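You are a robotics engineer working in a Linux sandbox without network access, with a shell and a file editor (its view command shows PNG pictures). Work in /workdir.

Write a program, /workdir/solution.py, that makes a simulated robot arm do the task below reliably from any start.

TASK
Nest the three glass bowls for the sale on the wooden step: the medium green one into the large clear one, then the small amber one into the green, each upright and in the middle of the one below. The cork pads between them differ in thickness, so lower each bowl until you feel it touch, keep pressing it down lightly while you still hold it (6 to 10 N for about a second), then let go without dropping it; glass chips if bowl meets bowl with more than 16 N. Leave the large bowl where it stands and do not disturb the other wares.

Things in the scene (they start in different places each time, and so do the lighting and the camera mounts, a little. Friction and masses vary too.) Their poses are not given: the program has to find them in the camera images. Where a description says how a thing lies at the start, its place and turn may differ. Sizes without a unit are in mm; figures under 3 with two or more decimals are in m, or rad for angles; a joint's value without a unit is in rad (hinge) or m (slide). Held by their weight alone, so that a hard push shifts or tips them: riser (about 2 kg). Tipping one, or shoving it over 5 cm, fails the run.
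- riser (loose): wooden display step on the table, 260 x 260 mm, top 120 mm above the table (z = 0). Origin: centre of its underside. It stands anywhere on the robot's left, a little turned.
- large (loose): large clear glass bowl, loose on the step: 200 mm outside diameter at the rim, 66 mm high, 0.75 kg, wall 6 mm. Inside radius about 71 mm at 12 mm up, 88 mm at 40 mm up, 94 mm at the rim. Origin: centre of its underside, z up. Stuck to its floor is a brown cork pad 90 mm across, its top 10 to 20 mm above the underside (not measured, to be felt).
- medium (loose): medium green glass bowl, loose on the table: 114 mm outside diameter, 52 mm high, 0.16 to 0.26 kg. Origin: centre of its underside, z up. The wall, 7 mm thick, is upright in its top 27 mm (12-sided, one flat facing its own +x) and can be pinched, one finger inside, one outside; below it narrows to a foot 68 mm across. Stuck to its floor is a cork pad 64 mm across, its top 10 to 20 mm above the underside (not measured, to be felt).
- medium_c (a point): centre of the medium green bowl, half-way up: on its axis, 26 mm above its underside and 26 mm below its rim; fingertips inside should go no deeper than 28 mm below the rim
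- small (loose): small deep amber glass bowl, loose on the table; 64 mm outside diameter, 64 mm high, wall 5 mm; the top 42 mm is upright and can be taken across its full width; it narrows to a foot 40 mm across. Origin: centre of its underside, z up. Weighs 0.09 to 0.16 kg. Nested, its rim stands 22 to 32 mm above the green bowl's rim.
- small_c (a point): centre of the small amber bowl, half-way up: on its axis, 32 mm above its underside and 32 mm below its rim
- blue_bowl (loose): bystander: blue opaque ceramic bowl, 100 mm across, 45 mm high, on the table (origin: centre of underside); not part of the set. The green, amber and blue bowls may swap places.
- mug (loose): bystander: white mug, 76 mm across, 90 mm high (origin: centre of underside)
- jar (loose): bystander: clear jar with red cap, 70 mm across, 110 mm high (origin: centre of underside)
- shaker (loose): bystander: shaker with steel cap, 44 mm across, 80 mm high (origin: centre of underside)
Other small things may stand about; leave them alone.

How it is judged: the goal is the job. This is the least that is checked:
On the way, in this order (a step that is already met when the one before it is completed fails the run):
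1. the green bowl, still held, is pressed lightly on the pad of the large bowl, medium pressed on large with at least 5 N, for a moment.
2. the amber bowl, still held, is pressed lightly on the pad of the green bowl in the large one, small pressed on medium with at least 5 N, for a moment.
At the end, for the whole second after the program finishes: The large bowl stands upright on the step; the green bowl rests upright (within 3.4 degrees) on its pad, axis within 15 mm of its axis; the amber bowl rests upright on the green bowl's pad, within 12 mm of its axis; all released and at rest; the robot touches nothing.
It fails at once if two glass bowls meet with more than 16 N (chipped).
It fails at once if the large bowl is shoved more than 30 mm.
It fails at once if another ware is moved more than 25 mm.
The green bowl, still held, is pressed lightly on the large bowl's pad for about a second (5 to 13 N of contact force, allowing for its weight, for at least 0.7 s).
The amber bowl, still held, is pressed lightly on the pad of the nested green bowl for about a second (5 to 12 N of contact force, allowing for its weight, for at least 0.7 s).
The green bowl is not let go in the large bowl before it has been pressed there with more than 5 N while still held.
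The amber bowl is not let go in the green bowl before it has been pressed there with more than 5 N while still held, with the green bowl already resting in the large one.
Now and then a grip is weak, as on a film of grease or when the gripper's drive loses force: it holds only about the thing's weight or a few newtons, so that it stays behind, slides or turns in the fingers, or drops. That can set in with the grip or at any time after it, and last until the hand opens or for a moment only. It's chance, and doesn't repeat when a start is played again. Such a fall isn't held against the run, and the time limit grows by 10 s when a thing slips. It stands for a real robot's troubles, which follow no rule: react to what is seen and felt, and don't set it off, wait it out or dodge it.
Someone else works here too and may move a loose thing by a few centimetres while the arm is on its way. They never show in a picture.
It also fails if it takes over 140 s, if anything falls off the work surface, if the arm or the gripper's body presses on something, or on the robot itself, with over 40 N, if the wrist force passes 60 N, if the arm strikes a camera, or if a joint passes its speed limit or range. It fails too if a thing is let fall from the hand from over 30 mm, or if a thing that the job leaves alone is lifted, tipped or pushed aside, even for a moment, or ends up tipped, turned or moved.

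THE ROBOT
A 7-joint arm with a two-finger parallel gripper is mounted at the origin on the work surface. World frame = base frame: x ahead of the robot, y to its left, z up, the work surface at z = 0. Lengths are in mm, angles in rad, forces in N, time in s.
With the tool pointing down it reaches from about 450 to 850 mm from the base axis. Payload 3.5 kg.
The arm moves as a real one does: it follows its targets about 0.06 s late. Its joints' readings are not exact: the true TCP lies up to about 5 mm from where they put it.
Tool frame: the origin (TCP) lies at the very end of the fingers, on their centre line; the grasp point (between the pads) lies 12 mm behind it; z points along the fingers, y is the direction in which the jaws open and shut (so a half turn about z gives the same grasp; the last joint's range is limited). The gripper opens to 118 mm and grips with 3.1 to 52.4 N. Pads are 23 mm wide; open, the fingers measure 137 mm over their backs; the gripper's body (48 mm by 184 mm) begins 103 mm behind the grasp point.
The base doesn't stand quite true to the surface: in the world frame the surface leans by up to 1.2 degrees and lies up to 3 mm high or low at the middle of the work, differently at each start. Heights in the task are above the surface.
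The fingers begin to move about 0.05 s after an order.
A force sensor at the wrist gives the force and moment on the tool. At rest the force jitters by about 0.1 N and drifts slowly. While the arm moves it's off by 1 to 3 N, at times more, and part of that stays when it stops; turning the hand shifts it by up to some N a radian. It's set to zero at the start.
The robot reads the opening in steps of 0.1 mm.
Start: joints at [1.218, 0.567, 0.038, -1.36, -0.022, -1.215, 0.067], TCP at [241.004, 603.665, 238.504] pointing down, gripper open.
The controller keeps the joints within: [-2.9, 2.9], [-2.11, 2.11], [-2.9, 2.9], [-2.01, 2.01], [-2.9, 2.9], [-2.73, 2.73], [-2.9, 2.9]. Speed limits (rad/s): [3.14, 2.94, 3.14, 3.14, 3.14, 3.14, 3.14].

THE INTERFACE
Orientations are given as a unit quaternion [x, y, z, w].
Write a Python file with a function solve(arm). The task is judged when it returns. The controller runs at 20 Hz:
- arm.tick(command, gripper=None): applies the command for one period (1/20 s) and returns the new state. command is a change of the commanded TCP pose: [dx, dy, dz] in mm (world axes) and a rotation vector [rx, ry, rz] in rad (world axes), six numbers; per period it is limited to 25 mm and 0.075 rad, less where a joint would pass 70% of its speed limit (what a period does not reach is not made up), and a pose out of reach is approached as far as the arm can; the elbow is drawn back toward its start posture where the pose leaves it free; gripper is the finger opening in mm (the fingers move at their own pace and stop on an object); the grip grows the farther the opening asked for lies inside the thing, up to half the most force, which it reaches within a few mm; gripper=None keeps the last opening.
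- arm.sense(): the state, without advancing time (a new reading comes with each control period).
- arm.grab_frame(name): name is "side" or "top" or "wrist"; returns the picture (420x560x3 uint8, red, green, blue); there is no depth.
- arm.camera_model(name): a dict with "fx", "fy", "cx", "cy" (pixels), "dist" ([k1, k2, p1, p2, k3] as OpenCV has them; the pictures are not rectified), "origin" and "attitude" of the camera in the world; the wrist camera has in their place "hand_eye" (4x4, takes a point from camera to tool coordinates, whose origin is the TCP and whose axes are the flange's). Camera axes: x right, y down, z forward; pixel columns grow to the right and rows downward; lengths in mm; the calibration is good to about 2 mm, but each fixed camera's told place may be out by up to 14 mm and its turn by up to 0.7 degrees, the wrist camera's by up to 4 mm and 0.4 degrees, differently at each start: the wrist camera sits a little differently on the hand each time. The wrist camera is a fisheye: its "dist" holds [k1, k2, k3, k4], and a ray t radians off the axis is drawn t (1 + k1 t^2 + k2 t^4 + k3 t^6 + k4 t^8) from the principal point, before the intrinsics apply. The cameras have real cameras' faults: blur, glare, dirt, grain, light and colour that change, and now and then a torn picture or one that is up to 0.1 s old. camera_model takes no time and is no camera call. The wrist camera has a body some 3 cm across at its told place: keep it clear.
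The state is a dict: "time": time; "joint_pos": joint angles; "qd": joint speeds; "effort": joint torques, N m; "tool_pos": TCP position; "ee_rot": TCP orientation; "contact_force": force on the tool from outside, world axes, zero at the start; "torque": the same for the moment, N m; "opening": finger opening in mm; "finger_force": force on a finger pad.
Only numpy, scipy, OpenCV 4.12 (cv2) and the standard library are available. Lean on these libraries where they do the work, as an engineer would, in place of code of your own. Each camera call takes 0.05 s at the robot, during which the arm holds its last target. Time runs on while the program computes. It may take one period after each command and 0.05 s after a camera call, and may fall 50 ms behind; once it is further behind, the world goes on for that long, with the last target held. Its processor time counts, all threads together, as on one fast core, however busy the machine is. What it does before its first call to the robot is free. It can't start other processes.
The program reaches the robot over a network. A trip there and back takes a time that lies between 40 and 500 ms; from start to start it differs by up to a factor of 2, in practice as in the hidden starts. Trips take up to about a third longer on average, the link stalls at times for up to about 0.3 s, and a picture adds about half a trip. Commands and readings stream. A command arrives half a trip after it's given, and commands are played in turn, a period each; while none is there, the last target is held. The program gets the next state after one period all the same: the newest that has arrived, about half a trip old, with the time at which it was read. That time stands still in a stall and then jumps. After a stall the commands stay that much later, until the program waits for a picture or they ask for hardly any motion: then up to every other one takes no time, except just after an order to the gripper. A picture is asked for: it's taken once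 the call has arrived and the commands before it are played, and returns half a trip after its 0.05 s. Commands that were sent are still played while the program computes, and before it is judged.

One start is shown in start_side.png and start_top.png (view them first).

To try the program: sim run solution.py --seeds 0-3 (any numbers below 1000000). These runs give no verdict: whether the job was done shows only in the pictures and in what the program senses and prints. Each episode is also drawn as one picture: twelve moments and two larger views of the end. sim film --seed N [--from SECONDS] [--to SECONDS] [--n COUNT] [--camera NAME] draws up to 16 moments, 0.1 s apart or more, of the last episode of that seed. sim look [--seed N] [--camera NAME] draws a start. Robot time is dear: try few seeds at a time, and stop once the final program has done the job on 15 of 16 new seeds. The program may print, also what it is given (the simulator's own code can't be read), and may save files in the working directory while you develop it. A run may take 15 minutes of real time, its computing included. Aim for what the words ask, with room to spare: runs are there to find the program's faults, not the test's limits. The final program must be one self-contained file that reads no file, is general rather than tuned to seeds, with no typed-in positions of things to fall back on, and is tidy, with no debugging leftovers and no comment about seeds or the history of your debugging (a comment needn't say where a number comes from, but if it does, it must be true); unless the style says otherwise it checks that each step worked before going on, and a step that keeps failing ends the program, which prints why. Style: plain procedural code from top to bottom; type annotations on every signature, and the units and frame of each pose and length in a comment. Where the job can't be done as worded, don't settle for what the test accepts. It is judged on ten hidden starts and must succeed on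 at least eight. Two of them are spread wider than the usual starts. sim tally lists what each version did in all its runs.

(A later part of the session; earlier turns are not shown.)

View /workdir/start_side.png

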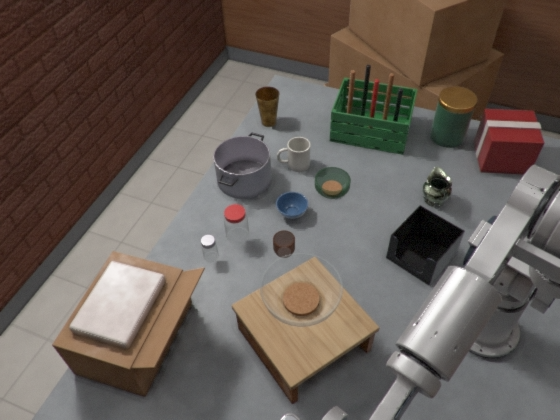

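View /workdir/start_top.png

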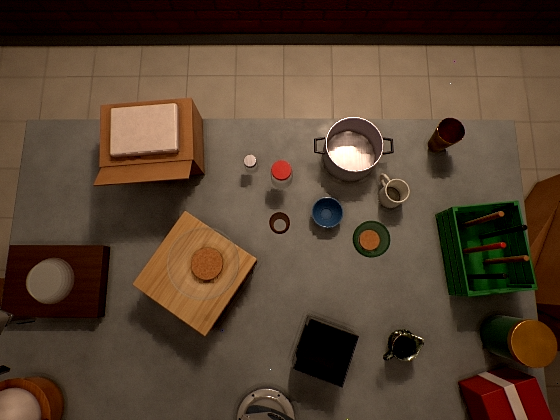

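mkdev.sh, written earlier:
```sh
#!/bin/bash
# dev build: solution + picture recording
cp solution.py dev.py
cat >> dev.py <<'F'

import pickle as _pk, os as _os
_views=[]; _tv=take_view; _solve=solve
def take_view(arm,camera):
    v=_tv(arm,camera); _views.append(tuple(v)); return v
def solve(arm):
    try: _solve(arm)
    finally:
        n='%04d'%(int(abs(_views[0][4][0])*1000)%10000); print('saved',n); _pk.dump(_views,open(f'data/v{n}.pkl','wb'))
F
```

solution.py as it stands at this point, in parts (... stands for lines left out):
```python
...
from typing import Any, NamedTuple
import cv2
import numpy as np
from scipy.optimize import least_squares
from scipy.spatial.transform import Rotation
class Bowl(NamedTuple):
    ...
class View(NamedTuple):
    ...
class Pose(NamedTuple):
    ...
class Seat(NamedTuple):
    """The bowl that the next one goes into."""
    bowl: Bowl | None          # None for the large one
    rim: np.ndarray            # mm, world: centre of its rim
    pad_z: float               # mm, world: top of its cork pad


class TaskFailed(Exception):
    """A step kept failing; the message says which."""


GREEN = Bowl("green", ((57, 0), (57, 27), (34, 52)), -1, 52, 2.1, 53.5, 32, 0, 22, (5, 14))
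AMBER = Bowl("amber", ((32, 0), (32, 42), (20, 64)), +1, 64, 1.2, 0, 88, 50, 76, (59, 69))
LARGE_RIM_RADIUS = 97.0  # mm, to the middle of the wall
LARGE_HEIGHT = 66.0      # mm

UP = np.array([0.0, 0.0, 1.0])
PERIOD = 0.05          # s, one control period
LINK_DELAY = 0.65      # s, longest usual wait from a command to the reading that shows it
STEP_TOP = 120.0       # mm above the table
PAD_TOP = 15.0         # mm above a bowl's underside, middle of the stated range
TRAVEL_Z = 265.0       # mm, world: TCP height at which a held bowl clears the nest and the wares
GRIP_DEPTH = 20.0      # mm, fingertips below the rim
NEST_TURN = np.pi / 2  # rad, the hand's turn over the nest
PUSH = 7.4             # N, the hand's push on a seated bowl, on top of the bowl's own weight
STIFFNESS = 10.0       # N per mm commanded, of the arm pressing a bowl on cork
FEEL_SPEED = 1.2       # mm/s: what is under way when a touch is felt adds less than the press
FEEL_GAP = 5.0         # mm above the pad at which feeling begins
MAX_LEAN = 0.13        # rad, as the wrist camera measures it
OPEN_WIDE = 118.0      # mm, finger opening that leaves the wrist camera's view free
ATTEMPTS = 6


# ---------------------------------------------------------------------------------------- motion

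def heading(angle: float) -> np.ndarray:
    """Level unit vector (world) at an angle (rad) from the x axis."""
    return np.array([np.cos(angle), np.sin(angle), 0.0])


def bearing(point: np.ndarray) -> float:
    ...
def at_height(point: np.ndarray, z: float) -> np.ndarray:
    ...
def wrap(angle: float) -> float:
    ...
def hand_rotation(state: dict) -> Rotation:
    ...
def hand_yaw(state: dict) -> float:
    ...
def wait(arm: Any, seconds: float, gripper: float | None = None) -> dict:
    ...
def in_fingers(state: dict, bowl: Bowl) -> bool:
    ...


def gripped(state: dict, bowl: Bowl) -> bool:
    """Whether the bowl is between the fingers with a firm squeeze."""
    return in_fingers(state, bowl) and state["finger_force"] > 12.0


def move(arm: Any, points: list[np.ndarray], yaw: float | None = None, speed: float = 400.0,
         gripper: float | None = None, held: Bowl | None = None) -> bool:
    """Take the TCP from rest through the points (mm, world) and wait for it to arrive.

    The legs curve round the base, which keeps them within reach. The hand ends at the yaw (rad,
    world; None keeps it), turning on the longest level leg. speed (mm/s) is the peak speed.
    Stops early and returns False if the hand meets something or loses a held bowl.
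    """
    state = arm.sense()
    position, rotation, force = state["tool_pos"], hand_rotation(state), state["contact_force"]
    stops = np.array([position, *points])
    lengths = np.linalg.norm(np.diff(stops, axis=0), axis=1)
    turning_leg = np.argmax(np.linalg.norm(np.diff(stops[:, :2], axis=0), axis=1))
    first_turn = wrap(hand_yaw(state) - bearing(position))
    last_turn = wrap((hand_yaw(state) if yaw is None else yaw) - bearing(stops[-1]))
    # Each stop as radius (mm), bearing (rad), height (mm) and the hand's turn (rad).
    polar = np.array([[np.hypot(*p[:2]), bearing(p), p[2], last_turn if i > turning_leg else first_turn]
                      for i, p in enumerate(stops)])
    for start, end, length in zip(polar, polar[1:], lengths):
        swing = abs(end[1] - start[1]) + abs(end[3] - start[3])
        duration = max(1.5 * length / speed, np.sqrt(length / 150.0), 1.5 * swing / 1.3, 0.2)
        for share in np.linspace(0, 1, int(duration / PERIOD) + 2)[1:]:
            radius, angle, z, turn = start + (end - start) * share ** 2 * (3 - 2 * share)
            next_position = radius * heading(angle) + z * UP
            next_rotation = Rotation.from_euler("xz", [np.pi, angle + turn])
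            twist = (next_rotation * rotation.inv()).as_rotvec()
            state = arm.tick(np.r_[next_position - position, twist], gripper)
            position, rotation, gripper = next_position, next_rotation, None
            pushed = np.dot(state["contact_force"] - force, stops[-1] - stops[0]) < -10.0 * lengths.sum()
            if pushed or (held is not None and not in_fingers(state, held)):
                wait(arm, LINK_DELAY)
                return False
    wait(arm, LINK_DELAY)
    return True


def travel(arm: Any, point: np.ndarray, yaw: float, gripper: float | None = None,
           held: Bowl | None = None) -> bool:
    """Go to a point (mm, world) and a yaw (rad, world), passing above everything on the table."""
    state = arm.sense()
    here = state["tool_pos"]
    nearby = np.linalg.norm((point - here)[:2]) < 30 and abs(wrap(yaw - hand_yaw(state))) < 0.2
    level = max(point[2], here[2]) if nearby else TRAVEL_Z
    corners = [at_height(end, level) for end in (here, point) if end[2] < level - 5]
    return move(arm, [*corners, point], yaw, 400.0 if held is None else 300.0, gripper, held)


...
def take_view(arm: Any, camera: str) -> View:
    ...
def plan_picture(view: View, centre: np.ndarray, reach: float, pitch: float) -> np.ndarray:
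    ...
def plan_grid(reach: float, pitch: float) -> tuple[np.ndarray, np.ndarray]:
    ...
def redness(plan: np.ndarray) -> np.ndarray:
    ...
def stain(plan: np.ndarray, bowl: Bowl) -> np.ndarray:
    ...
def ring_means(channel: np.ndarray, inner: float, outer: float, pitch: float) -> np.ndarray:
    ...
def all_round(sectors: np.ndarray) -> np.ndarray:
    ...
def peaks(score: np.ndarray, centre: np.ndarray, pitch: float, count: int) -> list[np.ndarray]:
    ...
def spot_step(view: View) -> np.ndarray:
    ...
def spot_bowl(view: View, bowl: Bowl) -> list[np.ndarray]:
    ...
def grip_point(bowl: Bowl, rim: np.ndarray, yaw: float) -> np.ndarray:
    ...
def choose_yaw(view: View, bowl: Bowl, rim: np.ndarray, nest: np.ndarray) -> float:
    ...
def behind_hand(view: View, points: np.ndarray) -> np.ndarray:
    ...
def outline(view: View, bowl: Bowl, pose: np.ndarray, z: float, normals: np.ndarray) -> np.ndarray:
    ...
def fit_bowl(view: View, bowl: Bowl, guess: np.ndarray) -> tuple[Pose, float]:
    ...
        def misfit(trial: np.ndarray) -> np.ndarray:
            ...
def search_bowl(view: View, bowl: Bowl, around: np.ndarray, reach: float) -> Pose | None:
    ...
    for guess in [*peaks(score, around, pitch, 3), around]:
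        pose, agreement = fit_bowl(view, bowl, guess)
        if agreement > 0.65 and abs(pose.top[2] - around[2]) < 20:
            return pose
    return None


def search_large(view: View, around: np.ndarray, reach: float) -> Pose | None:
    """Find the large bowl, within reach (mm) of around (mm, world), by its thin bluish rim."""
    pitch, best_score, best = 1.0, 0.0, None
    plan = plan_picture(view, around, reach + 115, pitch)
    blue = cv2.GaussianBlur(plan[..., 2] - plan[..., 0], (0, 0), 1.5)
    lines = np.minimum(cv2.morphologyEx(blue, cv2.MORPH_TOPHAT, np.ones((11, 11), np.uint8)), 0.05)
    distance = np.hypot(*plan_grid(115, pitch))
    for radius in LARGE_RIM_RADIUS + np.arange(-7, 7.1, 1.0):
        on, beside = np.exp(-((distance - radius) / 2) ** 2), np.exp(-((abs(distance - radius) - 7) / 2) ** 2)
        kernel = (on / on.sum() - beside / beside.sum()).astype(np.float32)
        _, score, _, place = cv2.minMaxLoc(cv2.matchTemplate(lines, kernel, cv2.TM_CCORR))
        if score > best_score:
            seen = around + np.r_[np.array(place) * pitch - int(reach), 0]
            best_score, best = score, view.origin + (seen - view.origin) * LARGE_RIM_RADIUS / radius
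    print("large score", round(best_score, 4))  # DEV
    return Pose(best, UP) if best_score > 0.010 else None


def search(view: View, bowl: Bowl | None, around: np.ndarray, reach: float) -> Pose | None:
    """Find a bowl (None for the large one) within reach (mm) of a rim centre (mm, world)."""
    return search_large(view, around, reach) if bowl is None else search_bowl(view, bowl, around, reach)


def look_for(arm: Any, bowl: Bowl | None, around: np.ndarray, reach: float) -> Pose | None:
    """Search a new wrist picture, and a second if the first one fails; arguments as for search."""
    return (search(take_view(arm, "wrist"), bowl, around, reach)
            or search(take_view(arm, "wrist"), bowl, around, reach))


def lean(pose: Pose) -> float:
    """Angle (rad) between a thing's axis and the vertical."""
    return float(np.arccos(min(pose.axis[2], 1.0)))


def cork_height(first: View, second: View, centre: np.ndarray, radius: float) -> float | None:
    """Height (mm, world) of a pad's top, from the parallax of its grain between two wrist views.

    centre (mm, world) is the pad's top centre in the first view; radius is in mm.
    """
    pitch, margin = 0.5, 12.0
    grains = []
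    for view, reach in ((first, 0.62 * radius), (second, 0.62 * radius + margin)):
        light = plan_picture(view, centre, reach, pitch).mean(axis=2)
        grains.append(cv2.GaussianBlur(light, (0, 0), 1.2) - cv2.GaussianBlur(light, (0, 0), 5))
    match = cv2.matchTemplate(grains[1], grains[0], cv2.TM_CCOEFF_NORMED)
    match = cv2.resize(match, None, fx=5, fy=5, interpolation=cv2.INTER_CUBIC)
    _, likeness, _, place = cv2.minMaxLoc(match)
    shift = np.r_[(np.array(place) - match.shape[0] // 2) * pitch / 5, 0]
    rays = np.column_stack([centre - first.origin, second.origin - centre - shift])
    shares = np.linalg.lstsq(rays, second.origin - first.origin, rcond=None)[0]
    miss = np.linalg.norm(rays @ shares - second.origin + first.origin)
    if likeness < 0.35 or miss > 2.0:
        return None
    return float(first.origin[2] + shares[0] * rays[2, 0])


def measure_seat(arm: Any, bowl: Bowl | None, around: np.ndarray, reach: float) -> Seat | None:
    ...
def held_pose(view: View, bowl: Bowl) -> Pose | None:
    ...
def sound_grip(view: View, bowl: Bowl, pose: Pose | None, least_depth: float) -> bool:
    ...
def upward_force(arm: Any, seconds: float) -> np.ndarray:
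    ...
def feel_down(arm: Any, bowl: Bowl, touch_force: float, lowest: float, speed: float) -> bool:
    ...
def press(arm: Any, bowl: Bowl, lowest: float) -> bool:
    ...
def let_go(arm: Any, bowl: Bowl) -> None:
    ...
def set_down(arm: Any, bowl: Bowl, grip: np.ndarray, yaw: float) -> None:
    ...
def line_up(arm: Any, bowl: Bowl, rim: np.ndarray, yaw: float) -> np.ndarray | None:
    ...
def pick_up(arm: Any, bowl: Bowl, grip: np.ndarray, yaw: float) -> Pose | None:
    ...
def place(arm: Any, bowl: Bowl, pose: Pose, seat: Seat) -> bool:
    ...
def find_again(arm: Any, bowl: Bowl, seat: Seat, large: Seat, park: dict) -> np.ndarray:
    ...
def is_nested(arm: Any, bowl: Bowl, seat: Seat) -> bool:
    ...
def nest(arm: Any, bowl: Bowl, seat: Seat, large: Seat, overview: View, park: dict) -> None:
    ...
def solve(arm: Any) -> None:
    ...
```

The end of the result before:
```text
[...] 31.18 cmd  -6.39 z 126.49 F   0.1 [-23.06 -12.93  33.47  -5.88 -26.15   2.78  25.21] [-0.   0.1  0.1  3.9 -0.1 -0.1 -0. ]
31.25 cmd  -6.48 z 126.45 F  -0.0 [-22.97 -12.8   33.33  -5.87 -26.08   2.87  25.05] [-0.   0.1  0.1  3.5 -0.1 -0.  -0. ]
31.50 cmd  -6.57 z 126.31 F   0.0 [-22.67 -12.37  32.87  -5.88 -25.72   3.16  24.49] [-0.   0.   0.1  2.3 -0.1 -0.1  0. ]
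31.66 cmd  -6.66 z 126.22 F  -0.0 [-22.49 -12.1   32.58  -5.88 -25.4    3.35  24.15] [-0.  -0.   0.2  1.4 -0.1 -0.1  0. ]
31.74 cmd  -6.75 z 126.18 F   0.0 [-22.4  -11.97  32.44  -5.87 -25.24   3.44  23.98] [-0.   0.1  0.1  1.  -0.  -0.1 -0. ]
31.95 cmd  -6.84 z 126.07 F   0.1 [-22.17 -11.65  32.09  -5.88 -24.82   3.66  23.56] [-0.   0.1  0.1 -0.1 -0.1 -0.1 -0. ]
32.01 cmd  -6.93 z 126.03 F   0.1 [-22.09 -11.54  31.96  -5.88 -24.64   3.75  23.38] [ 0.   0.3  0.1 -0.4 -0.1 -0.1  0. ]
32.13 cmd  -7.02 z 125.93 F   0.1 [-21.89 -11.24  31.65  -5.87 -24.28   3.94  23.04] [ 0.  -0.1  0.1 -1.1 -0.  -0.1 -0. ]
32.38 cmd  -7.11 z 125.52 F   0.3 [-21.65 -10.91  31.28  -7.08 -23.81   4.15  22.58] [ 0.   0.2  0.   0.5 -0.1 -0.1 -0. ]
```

```bash
cd /workdir; python3 - <<'E'
s=open('solution.py').read()
a=s.index('def search_large'); b=s.index('def search(')
s=s[:a]+'''def search_large(view: View, around: np.ndarray, reach: float) -> Pose | None:
    """Find the large bowl, within reach (mm) of around (mm, world), by its thin bluish rim."""
    plan = plan_picture(view, around, reach + 115, 1.0)
    blue = cv2.GaussianBlur(plan[..., 2] - plan[..., 0], (0, 0), 1.5)
    lines = cv2.morphologyEx(blue, cv2.MORPH_TOPHAT, np.ones((11, 11), np.uint8))
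    distance, matches = np.hypot(*plan_grid(115, 1.0)), []
    for radius in LARGE_RIM_RADIUS + np.arange(-7, 7.1, 1.0):
        on, beside = np.exp(-((distance - radius) / 2) ** 2), np.exp(-((abs(distance - radius) - 7) / 2) ** 2)
        kernel = (on / on.sum() - beside / beside.sum()).astype(np.float32)
        _, score, _, place = cv2.minMaxLoc(cv2.matchTemplate(np.minimum(lines, 0.05), kernel, cv2.TM_CCORR))
        matches.append((score, place[0] + 115, place[1] + 115, radius))
    score, column, row, radius = max(matches)
    if score < 0.01:
        return None
    # Refine: a circle through the crest of the line, found in each of 90 directions.
    angles, radii = np.linspace(0, 2 * np.pi, 90, endpoint=False)[:, None], radius + np.arange(-4, 4.05, 0.1)
    maps = [np.float32(column + radii * np.cos(angles)), np.float32(row + radii * np.sin(angles))]
    profiles = cv2.remap(cv2.GaussianBlur(lines, (0, 0), 1.0), *maps, cv2.INTER_CUBIC)
    crests = np.column_stack([m[np.arange(90), profiles.argmax(axis=1)] for m in maps])[profiles.max(axis=1) > 0.015]
    circle = least_squares(lambda c: np.linalg.norm(crests - c[:2], axis=1) - c[2], [column, row, radius],
                           loss="cauchy", f_scale=0.4).x
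    seen = around + np.r_[circle[:2] - plan.shape[0] // 2, 0]
    return Pose(view.origin + (seen - view.origin) * LARGE_RIM_RADIUS / circle[2], UP)


'''+s[b:]
open('solution.py','w').write(s)
E
cat > t4.py <<'E'
import pickle,numpy as np,cv2
from solution import *
def diff(a,b,bowl,around,h,r):
    p=search(a,bowl,around,60); q=search(b,bowl,p.top,20)
    q2=b.origin+(q.top-b.origin)*(p.top[2]-b.origin[2])/(q.top[2]-b.origin[2])
    c=p.top-(h-15)*p.axis
    print(' rim',p.top.round(1),q.top.round(1),'shift',(q2-p.top).round(2),'raw',np.round(cork_height(a,b,c,r),1),'diff',np.round(cork_height(a,b._replace(origin=b.origin+p.top-q2),c,r),1),'floor',(p.top[2]-h).round(1))
for f,L,t in (('9972',(414,133),(121.7,141.0)),('8985',(431,298),(133.6,147.4)),('9084',(523,143),(137.9,154.8))):
    V=[View(*v) for v in pickle.load(open(f'data/v{f}.pkl','rb'))]; print(f,t)
    diff(V[1],V[2],None,np.array([*L,180.]),66,45)
    for i in range(3,len(V)-1):
        a,b=V[i],V[i+1]
        if a.state and b.state and a.state['opening']>100 and abs(np.linalg.norm(a.origin-b.origin)-80)<6 and abs(a.origin[2]-b.origin[2])<5: diff(a,b,GREEN,np.array([*L,180.]),52,32)
    for v in V[1:]:
        if np.linalg.norm(v.state['tool_pos'][:2]-L)<90: p=search_large(v,np.array([*L,180.]),40); print('    ',v.state['tool_pos'][2].round(),p.top.round(1),end='')
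    print()
E
python3 t4.py
```

```text
9972 (121.7, 141.0)
 rim [413.9 133.3 175.3] [413.8 135.3 173.9] shift [0.07 1.96 0.  ] raw 130.6 diff 123.0 floor 109.3
 rim [415.7 135.2 172.3] [414.9 136.8 172.3] shift [-0.84  1.58  0.  ] raw 146.2 diff 139.9 floor 120.3
     266.0 [413.9 133.3 175.3]     265.0 [414.2 133.3 174.1]     179.0 [415.6 134.1 176.2]     265.0 [414.3 133.3 174.8]     265.0 [414.1 133.3 175. ]     264.0 [414.9 133.5 175.7]     198.0 [414.8 133.9 176.3]     264.0 [415.2 133.6 175. ]     199.0 [414.  133.6 175.7]
8985 (133.6, 147.4)
 rim [431.  299.1 178.2] [430.2 300.5 178.7] shift [-0.99  1.42  0.  ] raw 138.8 diff 132.1 floor 112.2
 rim [433.  302.3 183.6] [432.4 303.3 183.6] shift [-0.55  1.02  0.  ] raw 154.3 diff 150.3 floor 131.6
     265.0 [431.  299.1 178.2]     265.0 [431.3 299.3 179.5]     179.0 [431.9 300.  180.8]     265.0 [430.9 299.  180.1]     180.0 [432.1 299.4 180.5]     265.0 [432.2 298.9 177.9]     264.0 [432.1 299.3 178.8]     265.0 [432.7 298.7 178.8]     216.0 [433.3 299.5 180. ]
9084 (137.9, 154.8)
 rim [523.8 143.5 185.7] [523.9 144.  186.5] shift [-0.12  0.41  0.  ] raw 139.6 diff 138.2 floor 119.7
 rim [525.4 143.3 188. ] [525.  145.9 188.6] shift [-0.44  2.6   0.  ] raw 162.7 diff 153.6 floor 136.0
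     266.0 [523.8 143.5 185.7]     266.0 [524.  144.  186.3]     265.0 [524.5 142.5 184.8]     191.0 [524.6 142.8 186.7]     264.0 [523.9 143.  184.8]     264.0 [524.  142.7 186. ]     264.0 [524.9 143.  185.5]     213.0 [525.  143.3 185.4]     264.0 [524.8 142.9 185.6]     218.0 [525.7 143.6 185.8]     264.0 [525.  143.  185.6]     219.0 [524.8 143.3 185.2]
```

```bash
cd /workdir; cp solution.py old1.py; python3 - <<'E'
s=open('solution.py').read()
a=s.index('def cork_height')
s=s[:a]+'''def underside_z(bowl: Bowl, pose: Pose) -> float:
    """Height (mm, world) of a bowl's lowest point."""
    return pose.top[2] - max(depth * pose.axis[2] + radius * np.sin(lean(pose)) for radius, depth in bowl.rings)


def cork_height(first: View, second: View, centre: np.ndarray, radius: float) -> float | None:
    """Height (mm, world) of a pad's top, from the parallax of its grain between two wrist views.

    centre (mm, world) is about the middle of the pad's top; radius is in mm.
    """
    pitch, margin = 0.5, 12.0
    grains = []
    for view, reach in ((first, 0.62 * radius), (second, 0.62 * radius + margin)):
        light = plan_picture(view, centre, reach, pitch).mean(axis=2)
        grains.append(cv2.GaussianBlur(light, (0, 0), 1.2) - cv2.GaussianBlur(light, (0, 0), 5))
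    match = cv2.matchTemplate(grains[1], grains[0], cv2.TM_CCOEFF_NORMED)
    match = cv2.resize(match, None, fx=5, fy=5, interpolation=cv2.INTER_CUBIC)
    _, likeness, _, place = cv2.minMaxLoc(match)
    shift = np.r_[(np.array(place) - match.shape[0] // 2) * pitch / 5, 0]
    rays = np.column_stack([centre - first.origin, second.origin - centre - shift])
    shares = np.linalg.lstsq(rays, second.origin - first.origin, rcond=None)[0]
    miss = np.linalg.norm(rays @ shares - second.origin + first.origin)
    print("  cork", round(likeness, 2), round(miss, 2))  # DEV
    if likeness < 0.4 or miss > 1.0:
        return None
    return float(first.origin[2] + shares[0] * rays[2, 0])


def look_down_on(arm: Any, point: np.ndarray) -> None:
    """Put the open hand high over a point (mm, world), where the wrist camera sees all round it."""
    yaw = bearing(point) + NEST_TURN
    station = at_height(point, TRAVEL_Z) - 15 * heading(yaw)
    if np.linalg.norm(station - arm.sense()["tool_pos"]) > 12:
        travel(arm, station, yaw, OPEN_WIDE)


def measure_seat(arm: Any, bowl: Bowl | None, around: np.ndarray, reach: float) -> Seat:
    """Measure a bowl (None for the large one) within reach (mm) of a rim centre (mm, world).

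    The pad's height is only estimated here, to shorten the way that has to be felt.
    """
    look_down_on(arm, around)
    for _ in range(3):
        first = take_view(arm, "wrist")
        pose = search(first, bowl, around, reach)
        if pose is not None:
            break
    else:
        raise TaskFailed(f"the {'large' if bowl is None else bowl.name} bowl is not seen on the step")
    yaw = hand_yaw(first.state)
    move(arm, [at_height(pose.top, TRAVEL_Z) - 95 * heading(yaw)])
    second = take_view(arm, "wrist")
    again = search(second, bowl, pose.top, 20)
    height, pad_radius = (LARGE_HEIGHT, 45.0) if bowl is None else (bowl.height, 32.0)
    thinnest, thickest = pose.top[2] - height + np.array(PAD_RANGE)
    pad_z = None
    if again is not None and np.linalg.norm(second.origin - first.origin) > 50:
        # The rim is the same in both views, which takes the arm's own error out of the baseline.
        ray = again.top - second.origin
        second = second._replace(origin=pose.top - ray * (pose.top[2] - second.origin[2]) / ray[2])
        pad_z = cork_height(first, second, at_height(pose.top, (thinnest + thickest) / 2), pad_radius)
    print("seat", pose.top.round(1), round(lean(pose), 3), "thinnest", thinnest.round(1), "stereo", pad_z)  # DEV
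    if pad_z is None or pad_z < thinnest - 4:
        pad_z = thickest
    return Seat(bowl, pose.top, float(np.clip(pad_z, thinnest, thickest)))


def held_pose(view: View, bowl: Bowl) -> Pose | None:
    """The pose of the bowl in the fingers, or None if it isn't seen there."""
    rim = view.state["tool_pos"] - grip_point(bowl, np.zeros(3), hand_yaw(view.state))
    return search_bowl(view, bowl, rim, 25) if in_fingers(view.state, bowl) else None


def sound_grip(view: View, bowl: Bowl, pose: Pose | None, least_depth: float) -> bool:
    """Whether the bowl is squeezed, upright, and has its rim least_depth (mm) above the fingertips."""
    print("  held", round(view.state["time"], 1), pose and (hand_rotation(view.state).inv().apply(pose.top - view.state["tool_pos"]).round(1), float(np.degrees(lean(pose)).round(1))), round(view.state["opening"], 1), round(view.state["finger_force"], 1), view.state["contact_force"].round(1))  # DEV
    return (pose is not None and gripped(view.state, bowl) and lean(pose) < MAX_LEAN
            and pose.top[2] - view.state["tool_pos"][2] > least_depth)


# ------------------------------------------------------------------------------------------ touch

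def upward_forces(arm: Any, seconds: float) -> np.ndarray:
    """The upward forces on the hand (N) read while it holds still for the given time (s)."""
    states = [arm.tick(np.zeros(6))]
    while states[-1]["time"] < states[0]["time"] + seconds - PERIOD:
        states.append(arm.tick(np.zeros(6)))
    return np.array([state["contact_force"][2] for state in states])


def ramp_down(arm: Any, bowl: Bowl, hanging: float, aim: float, lowest: float, delay: float) -> bool:
    """Lower the held bowl in one unbroken motion that ends with about aim (N) of contact force.

    The joints stick once they stop, so the force can't be trimmed afterwards. The motion therefore
    ends when the force read, plus what the commands of the last delay (s) will add, reaches the aim.
    hanging is the upward force (N) with the bowl in the air. False if the bowl is lost or slides in
    the fingers, or if the TCP gets to lowest (mm, world z).
    """
    state = arm.sense()
    shows_at, sent = [state["time"] + delay], [0.0]  # s and mm: when each depth commanded will be read
    touches = []                                     # (depth played in mm, force in N) since the touch
    while in_fingers(state, bowl) and state["tool_pos"][2] > lowest:
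        played, force = np.interp(state["time"], shows_at, sent), state["contact_force"][2] - hanging
        touches = [*touches, (played, force)] if force > 0.9 else []
        speed = min(BLIND_TRAVEL / delay, 1.5)
        if touches:
            recent = np.array([touch for touch in touches if touch[0] > played - 0.25])
            stiffness = np.clip(np.polyfit(*recent.T, 1)[0], 4, 22) if np.ptp(recent[:, 0]) > 0.08 else 13.0  # N/mm
            if force > 1.8 and force + stiffness * (sent[-1] - played) > aim:
                print("  stop", round(state["time"], 1), state["tool_pos"][2].round(2), "sent", round(sent[-1], 2), "k", round(stiffness, 1), "fly", round(sent[-1] - played, 2), np.round([t[1] for t in touches[-30:]], 1))  # DEV
                return True
            if played - touches[0][0] > 3.5:
                print("  slide", np.round([t[1] for t in touches[::4]], 1))  # DEV
                return False
            speed = min(speed, max(FORCE_RATE / stiffness, 0.35))
        state = arm.tick([0, 0, -speed * PERIOD, 0, 0, 0])
        shows_at.append(shows_at[-1] + PERIOD)
        sent.append(sent[-1] + speed * PERIOD)
    return False


def press(arm: Any, bowl: Bowl, lowest: float, delay: float) -> bool:
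    """Feel for the pad with the held bowl and press it there for about a second.

    A press that comes out too light or too hard is eased off and made again. lowest (mm, world z)
    bounds the TCP; delay (s) is the link's.
    """
    aim = PUSH + bowl.weight
    for attempt in range(4):
        wait(arm, delay)
        hanging = np.median(upward_forces(arm, 0.25))
        if not ramp_down(arm, bowl, hanging, aim, lowest, delay):
            return False
        rising = upward_forces(arm, delay + 0.1) - hanging  # DEV
        wait(arm, 0.0) if False else None  # DEV
        pushes = upward_forces(arm, 0.6) - hanging - bowl.weight
        print("  then", rising.round(1), (pushes + bowl.weight).round(1), arm.sense()["contact_force"].round(1))  # DEV
        least = 6.0 if attempt < 2 else 6.0 - bowl.weight  # at the last, 6 N at the pad will do
        if least < pushes.min() and pushes.max() < 10.0 and in_fingers(arm.sense(), bowl):
            print(f"{bowl.name} bowl pressed down with {pushes.mean():.1f} N besides its weight")
            return True
        aim += np.clip(0.5 * (PUSH - pushes[-1]), -1.5, 1.5)
        here = arm.sense()["tool_pos"]
        if not move(arm, [here + 4.5 * UP, here + 2.5 * UP], speed=15.0, held=bowl):
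            return False
    return False


def let_go(arm: Any, bowl: Bowl) -> None:
    """Open the fingers a little and draw them up out of the bowl."""
    state = wait(arm, LINK_DELAY, bowl.release_width)
    for _ in range(10):
        if state["opening"] > bowl.release_width - 2:
            move(arm, [state["tool_pos"] + 45 * UP], speed=150.0, settle=LINK_DELAY)
            return
        state = wait(arm, 0.2)
    raise TaskFailed("the fingers do not open")


def set_down(arm: Any, bowl: Bowl, floor_z: float) -> None:
    """Stand a badly held bowl on the floor (mm, world z) a little below it, and let go."""
    view = take_view(arm, "wrist")
    pose, here = held_pose(view, bowl), view.state["tool_pos"]
    lowest = floor_z + bowl.height - GRIP_DEPTH - 3
    if pose is not None:
        gap = max(underside_z(bowl, pose) - floor_z, 0)
        lowest = here[2] - gap - 2
        if gap > 4:
            move(arm, [here - (gap - 4) * UP], speed=60.0, settle=LINK_DELAY)
    state = arm.sense()
    touching = state["contact_force"][2] + 2.0
    while in_fingers(state, bowl) and state["tool_pos"][2] > lowest and state["contact_force"][2] < touching:
        state = arm.tick([0, 0, -2.5 * PERIOD, 0, 0, 0])
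    let_go(arm, bowl)


# ---------------------------------------------------------------------------------------- the job

def line_up(arm: Any, bowl: Bowl, rim: np.ndarray, yaw: float) -> np.ndarray | None:
    """Bring the open fingers just over a bowl thought to be at rim (mm, world), following it if moved.

    Returns its rim centre (mm, world) as last seen, or None if it is not there. yaw is in rad, world.
    """
    high = grip_point(bowl, rim, yaw) + (GRIP_DEPTH + 80) * UP
    if np.linalg.norm((high - arm.sense()["tool_pos"])[:2]) < 30:
        high[2] -= 50
    travel(arm, high, yaw, bowl.open_width)
    for _ in range(5):
        pose = look_for(arm, bowl, rim, 80)
        if pose is None:
            return None
        rim, here = pose.top, arm.sense()["tool_pos"]
        above = grip_point(bowl, rim, yaw) + (GRIP_DEPTH + 14) * UP
        aside = np.linalg.norm((above - here)[:2])
        print("  see", round(arm.sense()["time"], 1), rim.round(1), np.degrees(lean(pose)).round(1))  # DEV
        if aside < 4 and abs(above[2] - here[2]) < 8:
            return rim
        move(arm, [at_height(above, here[2]), above] if aside > 30 else [above], yaw)
    return None


def pick_up(arm: Any, bowl: Bowl, rim: np.ndarray, grip: np.ndarray, yaw: float) -> Pose | None:
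    """Grip the bowl at rim with the TCP at grip (both mm, world) and yaw (rad), and lift it a little.

    Returns the bowl's pose in the hand if it came along properly; otherwise leaves it standing.
    """
    if not move(arm, [grip], yaw, speed=80.0, settle=0.15):
        move(arm, [grip + 50 * UP], settle=LINK_DELAY)
        return None
    state = wait(arm, LINK_DELAY, bowl.shut_width)
    for _ in range(6):
        if not gripped(state, bowl):
            state = wait(arm, 0.15)
    if not gripped(state, bowl):
        let_go(arm, bowl)
        return None
    move(arm, [grip + 15 * UP], speed=60.0)
    for _ in range(2):
        view = take_view(arm, "wrist")
        pose = held_pose(view, bowl)
        if sound_grip(view, bowl, pose, rim[2] - grip[2] - 5):
            return pose
    set_down(arm, bowl, rim[2] - bowl.height)
    return None


def place(arm: Any, bowl: Bowl, pose: Pose, seat: Seat, delay: float) -> bool:
    """Carry the held bowl, now at pose, over the seat, centre it, lower it and press it down."""
    state, yaw = arm.sense(), bearing(seat.rim) + NEST_TURN
    to_tcp = Rotation.from_euler("z", yaw - hand_yaw(state)).apply(state["tool_pos"] - pose.top)
    hang = state["tool_pos"][2] - pose.top[2] + bowl.height  # mm from the TCP down to the underside
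    if not travel(arm, at_height(seat.rim + to_tcp, TRAVEL_Z), yaw, held=bowl):
        return False
    rim, misses = seat.rim, 0
    for _ in range(7):
        view = take_view(arm, "wrist")
        pose, below = held_pose(view, bowl), search(view, seat.bowl, rim, 50)
        if not sound_grip(view, bowl, pose, 9.0) or below is None:
            misses += 1
            if misses == 2:
                return False
            continue
        rim, here = below.top, view.state["tool_pos"]
        aside = at_height(rim - pose.top + bowl.height * pose.axis, 0)
        gap = min(underside_z(bowl, pose), here[2] - hang) - seat.pad_z  # it can only have slid down
        print("  aside", aside.round(1), "gap", gap.round(1), "expect", (here[2] - gap).round(1))  # DEV
        if gap < 22 and np.linalg.norm(aside) < 5:
            return (move(arm, [here + aside - (gap - FEEL_GAP) * UP], speed=25.0, held=bowl, settle=0.15)
                    and press(arm, bowl, here[2] - gap - 16, delay))
        path = [here + aside] if np.linalg.norm(aside) > 6 else []
        if not move(arm, [*path, here + aside - (gap - 16) * UP], speed=150.0, held=bowl):
            return False
    return False


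def find_again(arm: Any, bowl: Bowl, seat: Seat, scene: Scene) -> np.ndarray:
    """Rim centre (mm, world) of a bowl that fell or was not where expected.

    Looks round below the hand first, then parks the arm and uses the top camera.
    """
    here = arm.sense()["tool_pos"]
    move(arm, [at_height(here, TRAVEL_Z + 40)])
    wait(arm, 0.6, OPEN_WIDE)
    view = take_view(arm, "wrist")
    step_z = scene.large.rim[2] - LARGE_HEIGHT
    for floor_z in (seat.pad_z, step_z - STEP_TOP, step_z):
        pose = search_bowl(view, bowl, at_height(here, floor_z + bowl.height), 220)
        if pose is not None:
            return pose.top
    move(arm, [at_height(scene.park["tool_pos"], TRAVEL_Z + 40)], hand_yaw(scene.park))
    for rim in spot_bowl(take_view(arm, "top"), bowl):
        look_down_on(arm, rim)
        pose = look_for(arm, bowl, rim, 80)
        if pose is not None:
            return pose.top
    raise TaskFailed(f"the {bowl.name} bowl is not seen standing upright anywhere")


def is_nested(arm: Any, bowl: Bowl, seat: Seat) -> bool:
    """Whether the bowl, seen from above, stands upright in the middle of the seat."""
    look_down_on(arm, seat.rim)
    for _ in range(3):
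        view = take_view(arm, "wrist")
        pose = search_bowl(view, bowl, at_height(seat.rim, seat.pad_z + bowl.height), 40)
        below = search(view, seat.bowl, seat.rim, 50)
        if pose is not None and below is not None:
            off = np.linalg.norm((pose.top - below.top)[:2])
            print(f"{bowl.name} bowl stands {off:.1f} mm from the middle")
            print("  lean", np.degrees(lean(pose)).round(1), "floor", (pose.top[2] - bowl.height).round(1))  # DEV
            return off < 9 and lean(pose) < MAX_LEAN
    return False


def nest(arm: Any, bowl: Bowl, seat: Seat, scene: Scene) -> None:
    """Take a bowl from the table and press it into the seat, starting over after a mishap."""
    rim = spot_bowl(scene.overview, bowl)[0]
    yaw = choose_yaw(scene.overview, bowl, rim, scene.large.rim)
    home_rim, home_yaw = rim, yaw  # where it last stood on the table
    for _ in range(ATTEMPTS):
        print(bowl.name, rim.round(), "turn", round(yaw - bearing(rim), 2))  # DEV
        rim = line_up(arm, bowl, rim, yaw)
        if rim is None:
            print(f"{bowl.name} bowl is not where it was expected")
        else:
            grip = grip_point(bowl, rim, yaw)
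            if rim[2] < STEP_TOP:
                home_rim, home_yaw = rim, yaw
            elif seat.bowl is not None:  # keep the fingertips above the green bowl's rim
                grip[2] = max(grip[2], min(seat.rim[2] + 6, rim[2] - 16))
            pose = pick_up(arm, bowl, rim, grip, yaw)
            if pose is None:
                print(f"{bowl.name} bowl was not gripped properly")
                continue
            if place(arm, bowl, pose, seat, scene.delay):
                let_go(arm, bowl)
                if is_nested(arm, bowl, seat):
                    return
            else:
                print(f"{bowl.name} bowl slipped or could not be seated")
                # Unpressed, it may not be let go in the nest: a new grip is taken on the table.
                if in_fingers(wait(arm, LINK_DELAY), bowl) and travel(
                        arm, grip_point(bowl, home_rim, home_yaw) + 28 * UP, home_yaw, held=bowl):
                    set_down(arm, bowl, home_rim[2] - bowl.height)
                    rim, yaw = home_rim, home_yaw
                    continue
        rim = find_again(arm, bowl, seat, scene)
        yaw = choose_yaw(scene.overview, bowl, rim, scene.large.rim)
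    raise TaskFailed(f"the {bowl.name} bowl is not nested after {ATTEMPTS} attempts")


def survey(arm: Any) -> Scene:
    """Look at the table from the start pose, time the link, and measure the large bowl."""
    views, times = [], []
    for _ in range(4):
        views.append(take_view(arm, "top"))
        times.append(arm.sense()["time"])
    # A picture takes one and a half trips and a period; a command shows after a trip and the arm's lag.
    delay = (np.median(np.diff(times)) - PERIOD) / 1.5 + 0.12
    print("delay", delay, np.diff(times))  # DEV
    overview = views[0]._replace(image=np.median([view.image for view in views], axis=0))
    park = arm.sense()
    large = measure_seat(arm, None, spot_step(overview) + LARGE_HEIGHT * UP, 110)
    return Scene(overview, large, park, delay)


def solve(arm: Any) -> None:
    """Nest the bowls, or print why that could not be done."""
    try:
        scene = survey(arm)
        nest(arm, GREEN, scene.large, scene)
        green = measure_seat(arm, GREEN, at_height(scene.large.rim, scene.large.pad_z + GREEN.height), 50)
        nest(arm, AMBER, green, scene)
        print("the bowls are nested")
    except TaskFailed as reason:
        print(f"stopped: {reason}")
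'''
s=s.replace('''        rising = upward_forces(arm, delay + 0.1) - hanging  # DEV
        wait(arm, 0.0) if False else None  # DEV
''','''        wait(arm, delay + 0.1)
''').replace('rising.round(1), ','')
s=s.replace('''class TaskFailed''','''class Scene(NamedTuple):
    """What is learnt before the first bowl is touched."""
    overview: View             # from the top camera
    large: Seat
    park: dict                 # the robot's start state, out of the top camera's way
    delay: float               # s, from a command to the reading that shows it


class TaskFailed''')
a=s.index('LARGE_RIM_RADIUS = '); b=s.index('# ---------------------------------------------------------------------------------------- motion')
s=s[:a]+'''
LARGE_RIM_RADIUS = 97.0   # mm, to the middle of the wall
LARGE_HEIGHT = 66.0       # mm
STEP_TOP = 120.0          # mm above the table
PAD_RANGE = (10.0, 20.0)  # mm, a pad's top above its bowl's underside

UP = np.array([0.0, 0.0, 1.0])
PERIOD = 0.05             # s, one control period
LINK_DELAY = 0.7          # s, a safe wait from a command to the reading that shows it
TRAVEL_Z = 265.0          # mm, world: TCP height at which a held bowl clears the nest and the wares
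OPEN_WIDE = 118.0         # mm, finger opening that leaves the wrist camera's view free
NEST_TURN = np.pi / 2     # rad, the hand's turn over the nest
GRIP_DEPTH = 20.0         # mm, fingertips below the rim
MAX_LEAN = 0.13           # rad, of a bowl as the wrist camera measures it
FEEL_GAP = 4.5            # mm above the pad's estimated top, where feeling begins
BLIND_TRAVEL = 0.4        # mm that may be under way when the first touch is read
FORCE_RATE = 6.0          # N/s at which a press builds up
PUSH = 7.8                # N, the hand's push on a seated bowl, besides the bowl's own weight
ATTEMPTS = 6


'''+s[b:]
s=s.replace('''speed: float = 400.0,
         gripper: float | None = None, held: Bowl | None = None) -> bool:
    """Take the TCP from rest through the points (mm, world) and wait for it to arrive.
''','''speed: float = 430.0,
         gripper: float | None = None, held: Bowl | None = None, settle: float = 0.3) -> bool:
    """Take the TCP from rest through the points (mm, world), then hold still for settle (s).
''').replace('''    Stops early and returns False if the hand meets something or loses a held bowl.
''','''    Stops early and returns False if the hand meets something or loses a held bowl. The default
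    settle suits a picture next, which waits for the commands; another move needs LINK_DELAY.
''').replace('''    wait(arm, LINK_DELAY)
    return True


def travel''','''    wait(arm, settle)
    return True


def travel''').replace("400.0 if held is None else 300.0","430.0 if held is None else 350.0")
open('solution.py','w').write(s)
E
./mkdev.sh; sim run dev.py --seeds 11-13
```

```text
seed 11: ran (84.68 s, 1.16 s of it while the program computed)
  peaks (forces smoothed over 0.04 s; joint_speed as a share of its limit): {'wrist_N': 18.9, 'joint_speed': 0.26}
  printed:
    delay 0.5589333333333333 [0.6083 0.7084 0.7166]
      cork 0.97 0.43
    seat [413.9 133.3 175.4] 0.0 thinnest 119.4 stereo 122.86713993490184
    green [ 329. -409.   52.] turn 1.8
      see 13.2 [ 347.5 -406.5   46. ] 1.3
      see 15.0 [ 346.8 -406.5   47.7] 1.0
      held 18.1 (array([ -2. , -52.3, -19. ]), 1.1) 8.2 24.5 [-0.2 -0.1 -2.1]
      held 23.2 (array([ -2.2, -52.4, -19. ]), 1.2) 8.2 24.5 [ 0.5 -0.2 -2.1]
      aside [1.2 1.3 0. ] gap 108.2 expect 156.5
      held 25.3 (array([ -2.1, -52.1, -19.1]), 0.9) 8.2 24.5 [ 0.3 -0.5 -2.1]
      aside [-0.6  0.1  0. ] gap 15.6 expect 156.2
      stop 38.4 154.33 sent 8.01 k 14.9 fly 0.37 [1.2 1.7 1.9 1.8 2.2 2.1 2.1 1.6 1.7 1.7 1.6 1.6 1.6 1.6 1.3 1.7 1.9 1.9
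     2.2 2.7 3.1 3.6 4.1 4.1 4.1 6.  7. ]
      then [8.1 8.  8.1 8.  8.4 8.2 8.1 8.1 8.1 8.2 8.1 8.2 8.2] [1.9 0.1 6.1]
      stop 47.6 152.97 sent 4.29 k 11.2 fly 0.41 [3.5 3.5 3.5 3.7 3.9 4.  4.2 4.4 4.7 4.8 5.1 5.1 5.1 5.2 5.2 5.3 5.3 5.3
     5.3 5.3 5.3 5.2 5.3 5.  4.5 4.5 4.5 5.5 6.8 7.8]
      then [8.4 8.4 8.4 8.4 8.4 8.4 8.3 8.3 8.4 8.3 8.3 8.4] [ 1.1  0.9 18.5]
    green bowl pressed down with 6.3 N besides its weight
    green bowl stands 2.2 mm from the middle
      lean 1.0 floor 120.2
      cork 0.96 0.46
    seat [413.6 134.6 172.3] 0.016 thinnest 130.3 stereo 139.50695863369498
    amber [ 611. -103.   64.] turn 1.4
      see 59.8 [ 627.4 -102.4   56.7] 1.3
      see 61.5 [ 627.  -102.3   57.5] 1.1
      held 64.6 (array([  2.2,   1.9, -21.1]), 3.3) 64.4 26.2 [-0.2  0.1 -1.1]
      held 68.4 (array([  1.2,   1.7, -20.7]), 1.7) 64.4 26.2 [ 0.5  0.2 -0.6]
      aside [-0.2  2.9  0. ] gap 81.0 expect 183.4
      held 70.4 (array([  3.5,   2.4, -22.6]), 4.6) 64.4 26.2 [ 0.3 -0.1 -0.5]
      aside [-1.   1.1  0. ] gap 17.4 expect 182.4
      stop 77.8 183.98 sent 3.92 k 17.1 fly 0.35 [1.  1.  1.4 2.3 3.4]
      then [9.  9.  9.  9.  9.  9.  9.1 9.  9.1 9.  9.1 9.1] [-0.4  0.5  8.4]
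    amber bowl pressed down with 7.8 N besides its weight
    amber bowl stands 2.4 mm from the middle
      lean 2.8 floor 139.5
    the bowls are nested
    saved 9972
seed 12: stopped at 140.01 s: out of time (140.01 s, 2.23 s of it while the program computed)
  peaks (forces smoothed over 0.04 s; joint_speed as a share of its limit): {'wrist_N': 11.42, 'joint_speed': 0.29}
  printed:
    delay 0.47553333333333325 [0.6834 0.5833 0.575 ]
      cork 0.98 0.12
    seat [430.6 300.5 179.5] 0.0 thinnest 123.5 stereo 133.5101764297101
    green [ 443. -187.   52.] turn 2.3
      see 12.0 [ 439.5 -191.    52.4] 0.5
      see 13.7 [ 440.6 -190.8   53.5] 0.3
      held 16.5 (array([ -2.7, -53.7, -19.7]), 0.9) 6.9 26.1 [-0.  -0.1 -1.7]
      held 20.8 (array([ -2.8, -53.8, -20.6]), 0.9) 6.9 26.1 [-0.  -0.2 -1.9]
      aside [-0.4 -0.5  0. ] gap 98.5 expect 165.9
      held 22.8 (array([ -2.7, -53.6, -20.6]), 0.6) 6.9 26.1 [ 0.  -0.4 -1.8]
      aside [1.8 0.8 0. ] gap 15.5 expect 165.9
      stop 32.3 165.08 sent 6.32 k 14.4 fly 0.35 [1.6 2.9 4.  4.  4.1 4.2 4.5 4.6 4.8 4.7 5.6 5.7 5.8 6.2 6.4 8.5]
      then [9.5 9.6 9.5 9.6 9.5 9.5 9.5 9.1 9.  9.1 8.9 8.9 8.8] [ 0.9 -0.7  7.1]
    green bowl pressed down with 7.2 N besides its weight
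    green bowl stands 2.0 mm from the middle
      lean 1.3 floor 131.6
      cork 0.97 0.28
    seat [432.4 301.1 183.5] 0.026 thinnest 141.5 stereo 149.862530597832
    amber [ 596. -241.   64.] turn -0.1
      see 45.4 [ 596.6 -243.6   64.9] 0.3
      see 47.1 [ 597.2 -244.    67.2] 0.6
      held 50.3 (array([  0.4,  -0.5, -20.7]), 0.8) 63.0 26.2 [ 0.1  0.8 -0.8]
      held 55.6 (array([ -1. ,  -0.5, -19.7]), 2.6) 63.0 26.2 [-0.  -0.5 -0.8]
      aside [ 2.3 -0.3  0. ] gap 70.4 expect 195.0
      held 57.1 None 63.0 26.2 [-0.6  0.7 -0.5]
      held 57.9 (array([ 10.7,  -3.7, -38.8]), 15.7) 63.0 26.2 [-0.2 -0.4 -0.7]
    amber bowl slipped or could not be seated
    amber [ 597. -244.   67.] turn -0.1
      see 72.5 [ 597.2 -244.    65.4] 0.4
      see 73.8 [ 596.5 -243.8   65.1] 0.4
      held 76.9 (array([  1. ,  -0.6, -21.9]), 1.2) 63.0 26.2 [ 0.1  0.8 -1. ]
      held 82.1 (array([ -0.1,  -0.5, -21. ]), 2.6) 63.0 26.2 [-0.2 -0.6 -1. ]
      aside [ 3.1 -0.8  0. ] gap 70.6 expect 193.7
      held 83.8 None 63.0 26.2 [-0.1 -0.3 -1.2]
      held 84.5 (array([ 11. ,  -4.2, -39.8]), 16.8) 63.0 26.2 [-0.2 -0.5 -1. ]
    amber bowl slipped or could not be seated
    amber [ 597. -244.   65.] turn -0.1
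      see 98.6 [ 597.5 -244.4   65.3] 0.4
      see 99.8 [ 597.6 -244.6   65.5] 0.5
      held 102.6 (array([  1. ,  -0.4, -21.8]), 0.5) 62.9 26.2 [ 0.2  0.5 -1.1]
      held 107.9 (array([ -1.4,  -0.7, -20.1]), 3.4) 62.9 26.2 [-0.1 -0.4 -0.9]
      aside [ 1.8 -0.9  0. ] gap 69.7 expect 194.9
      held 109.5 None 62.9 26.2 [ 0.1 -0.1 -1.1]
      held 110.2 None 62.9 26.2 [ 0.1 -0.4 -1. ]
    amber bowl slipped or could not be seated
    amber [ 598. -245.   65.] turn -0.1
      see 124.3 [ 598.1 -246.2   65.4] 0.3
      see 125.5 [ 598.3 -245.7   65.6] 0.4
      held 128.4 (array([  0. ,  -0.7, -21.7]), 1.4) 62.9 26.2 [ 0.1  0.5 -1. ]
      held 133.7 (array([ -1.5,  -0.7, -20.6]), 3.6) 62.9 26.2 [ 0.3 -0.4 -0.6]
      aside [ 3.3 -0.9  0. ] gap 70.5 expect 194.4
      held 135.4 None 62.9 26.2 [ 0.1 -0.3 -1. ]
      held 136.2 None 62.9 26.2 [ 0.1 -0.2 -0.8]
    amber bowl slipped or could not be seated
    saved 8985
seed 13: ran (124.09 s, 1.21 s of it while the program computed)
  peaks (forces smoothed over 0.04 s; joint_speed as a share of its limit): {'wrist_N': 30.04, 'joint_speed': 0.31}; upsets: ['medium was moved 32 mm at 10.5 s']
  printed:
    delay 0.3811333333333333 [0.4083 0.5917 0.4417]
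      cork 0.98 0.02
    seat [524.2 142.3 185.5] 0.0 thinnest 129.5 stereo 137.47602915285108
    green [ 665. -193.   52.] turn -0.5
      see 13.0 [ 631.4 -227.1   51.4] 1.5
      see 15.2 [ 632.2 -225.8   52.3] 0.7
      held 18.0 (array([  1.7, -51. , -20. ]), 1.2) 6.9 26.2 [ 1.7  0.9 -2.2]
      held 23.3 (array([  1.7, -51.2, -19.2]), 1.4) 6.9 26.2 [ 0.5 -0.9 -2.7]
      aside [2.  2.4 0. ] gap 94.9 expect 171.2
      held 25.2 (array([  1.7, -51.3, -19.3]), 1.2) 6.9 26.2 [ 0.1 -0.6 -2.1]
      aside [0.9 0.1 0. ] gap 15.2 expect 170.8
      stop 32.8 170.38 sent 6.12 k 5.4 fly 0.38 [1.3 1.6 1.8 2.3 2.7 2.9 3.2 3.2 3.8 3.7 3.7 3.9 4.2 4.5 4.7 4.8 5.2 5.5
     5.7 5.7 6.1 6.7 6.9 7.2 7.6 7.9]
      then [9.7 9.8 8.8 8.6 8.9 8.7 8.7 9.  9.  9.2 9.2 9.4 9.5] [ 2.2 -0.8  7.3]
    green bowl pressed down with 7.0 N besides its weight
    green bowl stands 4.3 mm from the middle
      lean 1.1 floor 136.1
      cork 0.98 0.5
    seat [528.2 144.4 187.6] 0.018 thinnest 145.6 stereo 152.7819589438497
    amber [ 461. -427.   64.] turn 2.3
      see 44.0 [ 453.6 -433.6   60.6] 0.9
      see 45.5 [ 454.  -434.1   61.8] 1.1
      held 48.4 (array([ -0.1,   2.3, -20.2]), 1.6) 62.2 26.1 [ 0.3 -0.3 -1.5]
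      held 53.0 (array([  0.3,   2.5, -20.9]), 1.3) 62.2 26.1 [ 0.3 -0.3 -1.3]
      aside [ 1.9 -0.9  0. ] gap 69.0 expect 196.5
      held 54.4 (array([ -0.7,   2.1, -20.1]), 2.5) 62.2 26.1 [ 0.4 -0.5 -1.3]
      aside [-0.5 -1.   0. ] gap 14.2 expect 197.5
      stop 62.2 196.97 sent 6.55 k 13.0 fly 0.38 [1.6 2.7 4.9]
      then [7.1 7.3 7.4 6.9 6.8 6.6 6.6 6.4 6.2 6.1 6.  5.8] [ 0.6 -0.3  4.7]
      stop 66.8 196.9 sent 1.41 k 22.0 fly 0.32 [3.4 5.6 5.7]
      then [5.7 5.6 5.7 5.7 5.6 5.6 5.6 5.6 5.7 5.6 5.7 5.7 5.7] [ 0.6  0.6 13.2]
      stop 73.8 196.92 sent 3.85 k 5.8 fly 0.35 [ 1.   1.3  1.8  3.   3.6  4.1  4.8  5.6  6.1  7.1  7.5  7.5  7.7  8.1
      8.1  8.   8.1  8.1  8.   8.1  8.1  8.2  8.  10.8]
      then [13.2 13.2 13.2 13.2 13.3 13.2 13.2 13.2 13.2 13.3 13.2 13.2] [-2. -1. 12.]
      stop 79.4 196.85 sent 2.96 k 20.8 fly 0.34 [3.7 5.7]
      then [5.6 5.6 5.7 5.6 5.6 5.5 5.5 5.5 5.5 5.6 5.6 5.6 5.5] [-3.2 -1.2 17.5]
    amber bowl slipped or could not be seated
    amber [ 454. -434.   62.] turn 2.32
      see 95.0 [ 456.8 -433.8   61.9] 0.8
      see 96.2 [ 456.6 -433.8   61.8] 1.0
      held 99.0 (array([ -1.2,   2.4, -22.1]), 0.8) 62.2 26.1 [ 0.  -0.1 -1.3]
      held 103.5 (array([  3.3,   3.2, -25.9]), 5.0) 62.2 26.1 [ 0.1 -0.6 -1.5]
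      aside [2.6 2.2 0. ] gap 70.3 expect 194.7
      held 105.0 (array([ -2.1,   2.6, -21.7]), 2.4) 62.2 26.1 [ 0.4 -0.7 -1.3]
      aside [-0.1 -4.6  0. ] gap 13.8 expect 195.8
      stop 112.6 195.68 sent 6.12 k 16.7 fly 0.24 [1.  2.  2.5 3.4 4.  4.5 6.1]
      then [ 7.   7.   7.2  7.   6.9  6.7  6.3  6.1  5.9  5.6  9.5 13.5] [-0.4 -0.1 12.6]
      stop 117.8 195.7 sent 2.41 k 16.9 fly 0.33 [1.3 1.8 3.5]
      then [10.3 10.2 10.3 10.3 10.2 10.2 10.2 10.2 10.2 10.2 10.3 10.2 10.3] [-0.4 -0.5  8.7]
    amber bowl pressed down with 9.0 N besides its weight
    amber bowl stands 2.7 mm from the middle
      lean 0.8 floor 152.8
    the bowls are nested
    saved 9084
seed 11 drawn, picture: /workdir/pics/film_11_11.png
seed 12 drawn, picture: /workdir/pics/film_11_12.png
seed 13 drawn, picture: /workdir/pics/film_11_13.png
3 run
```

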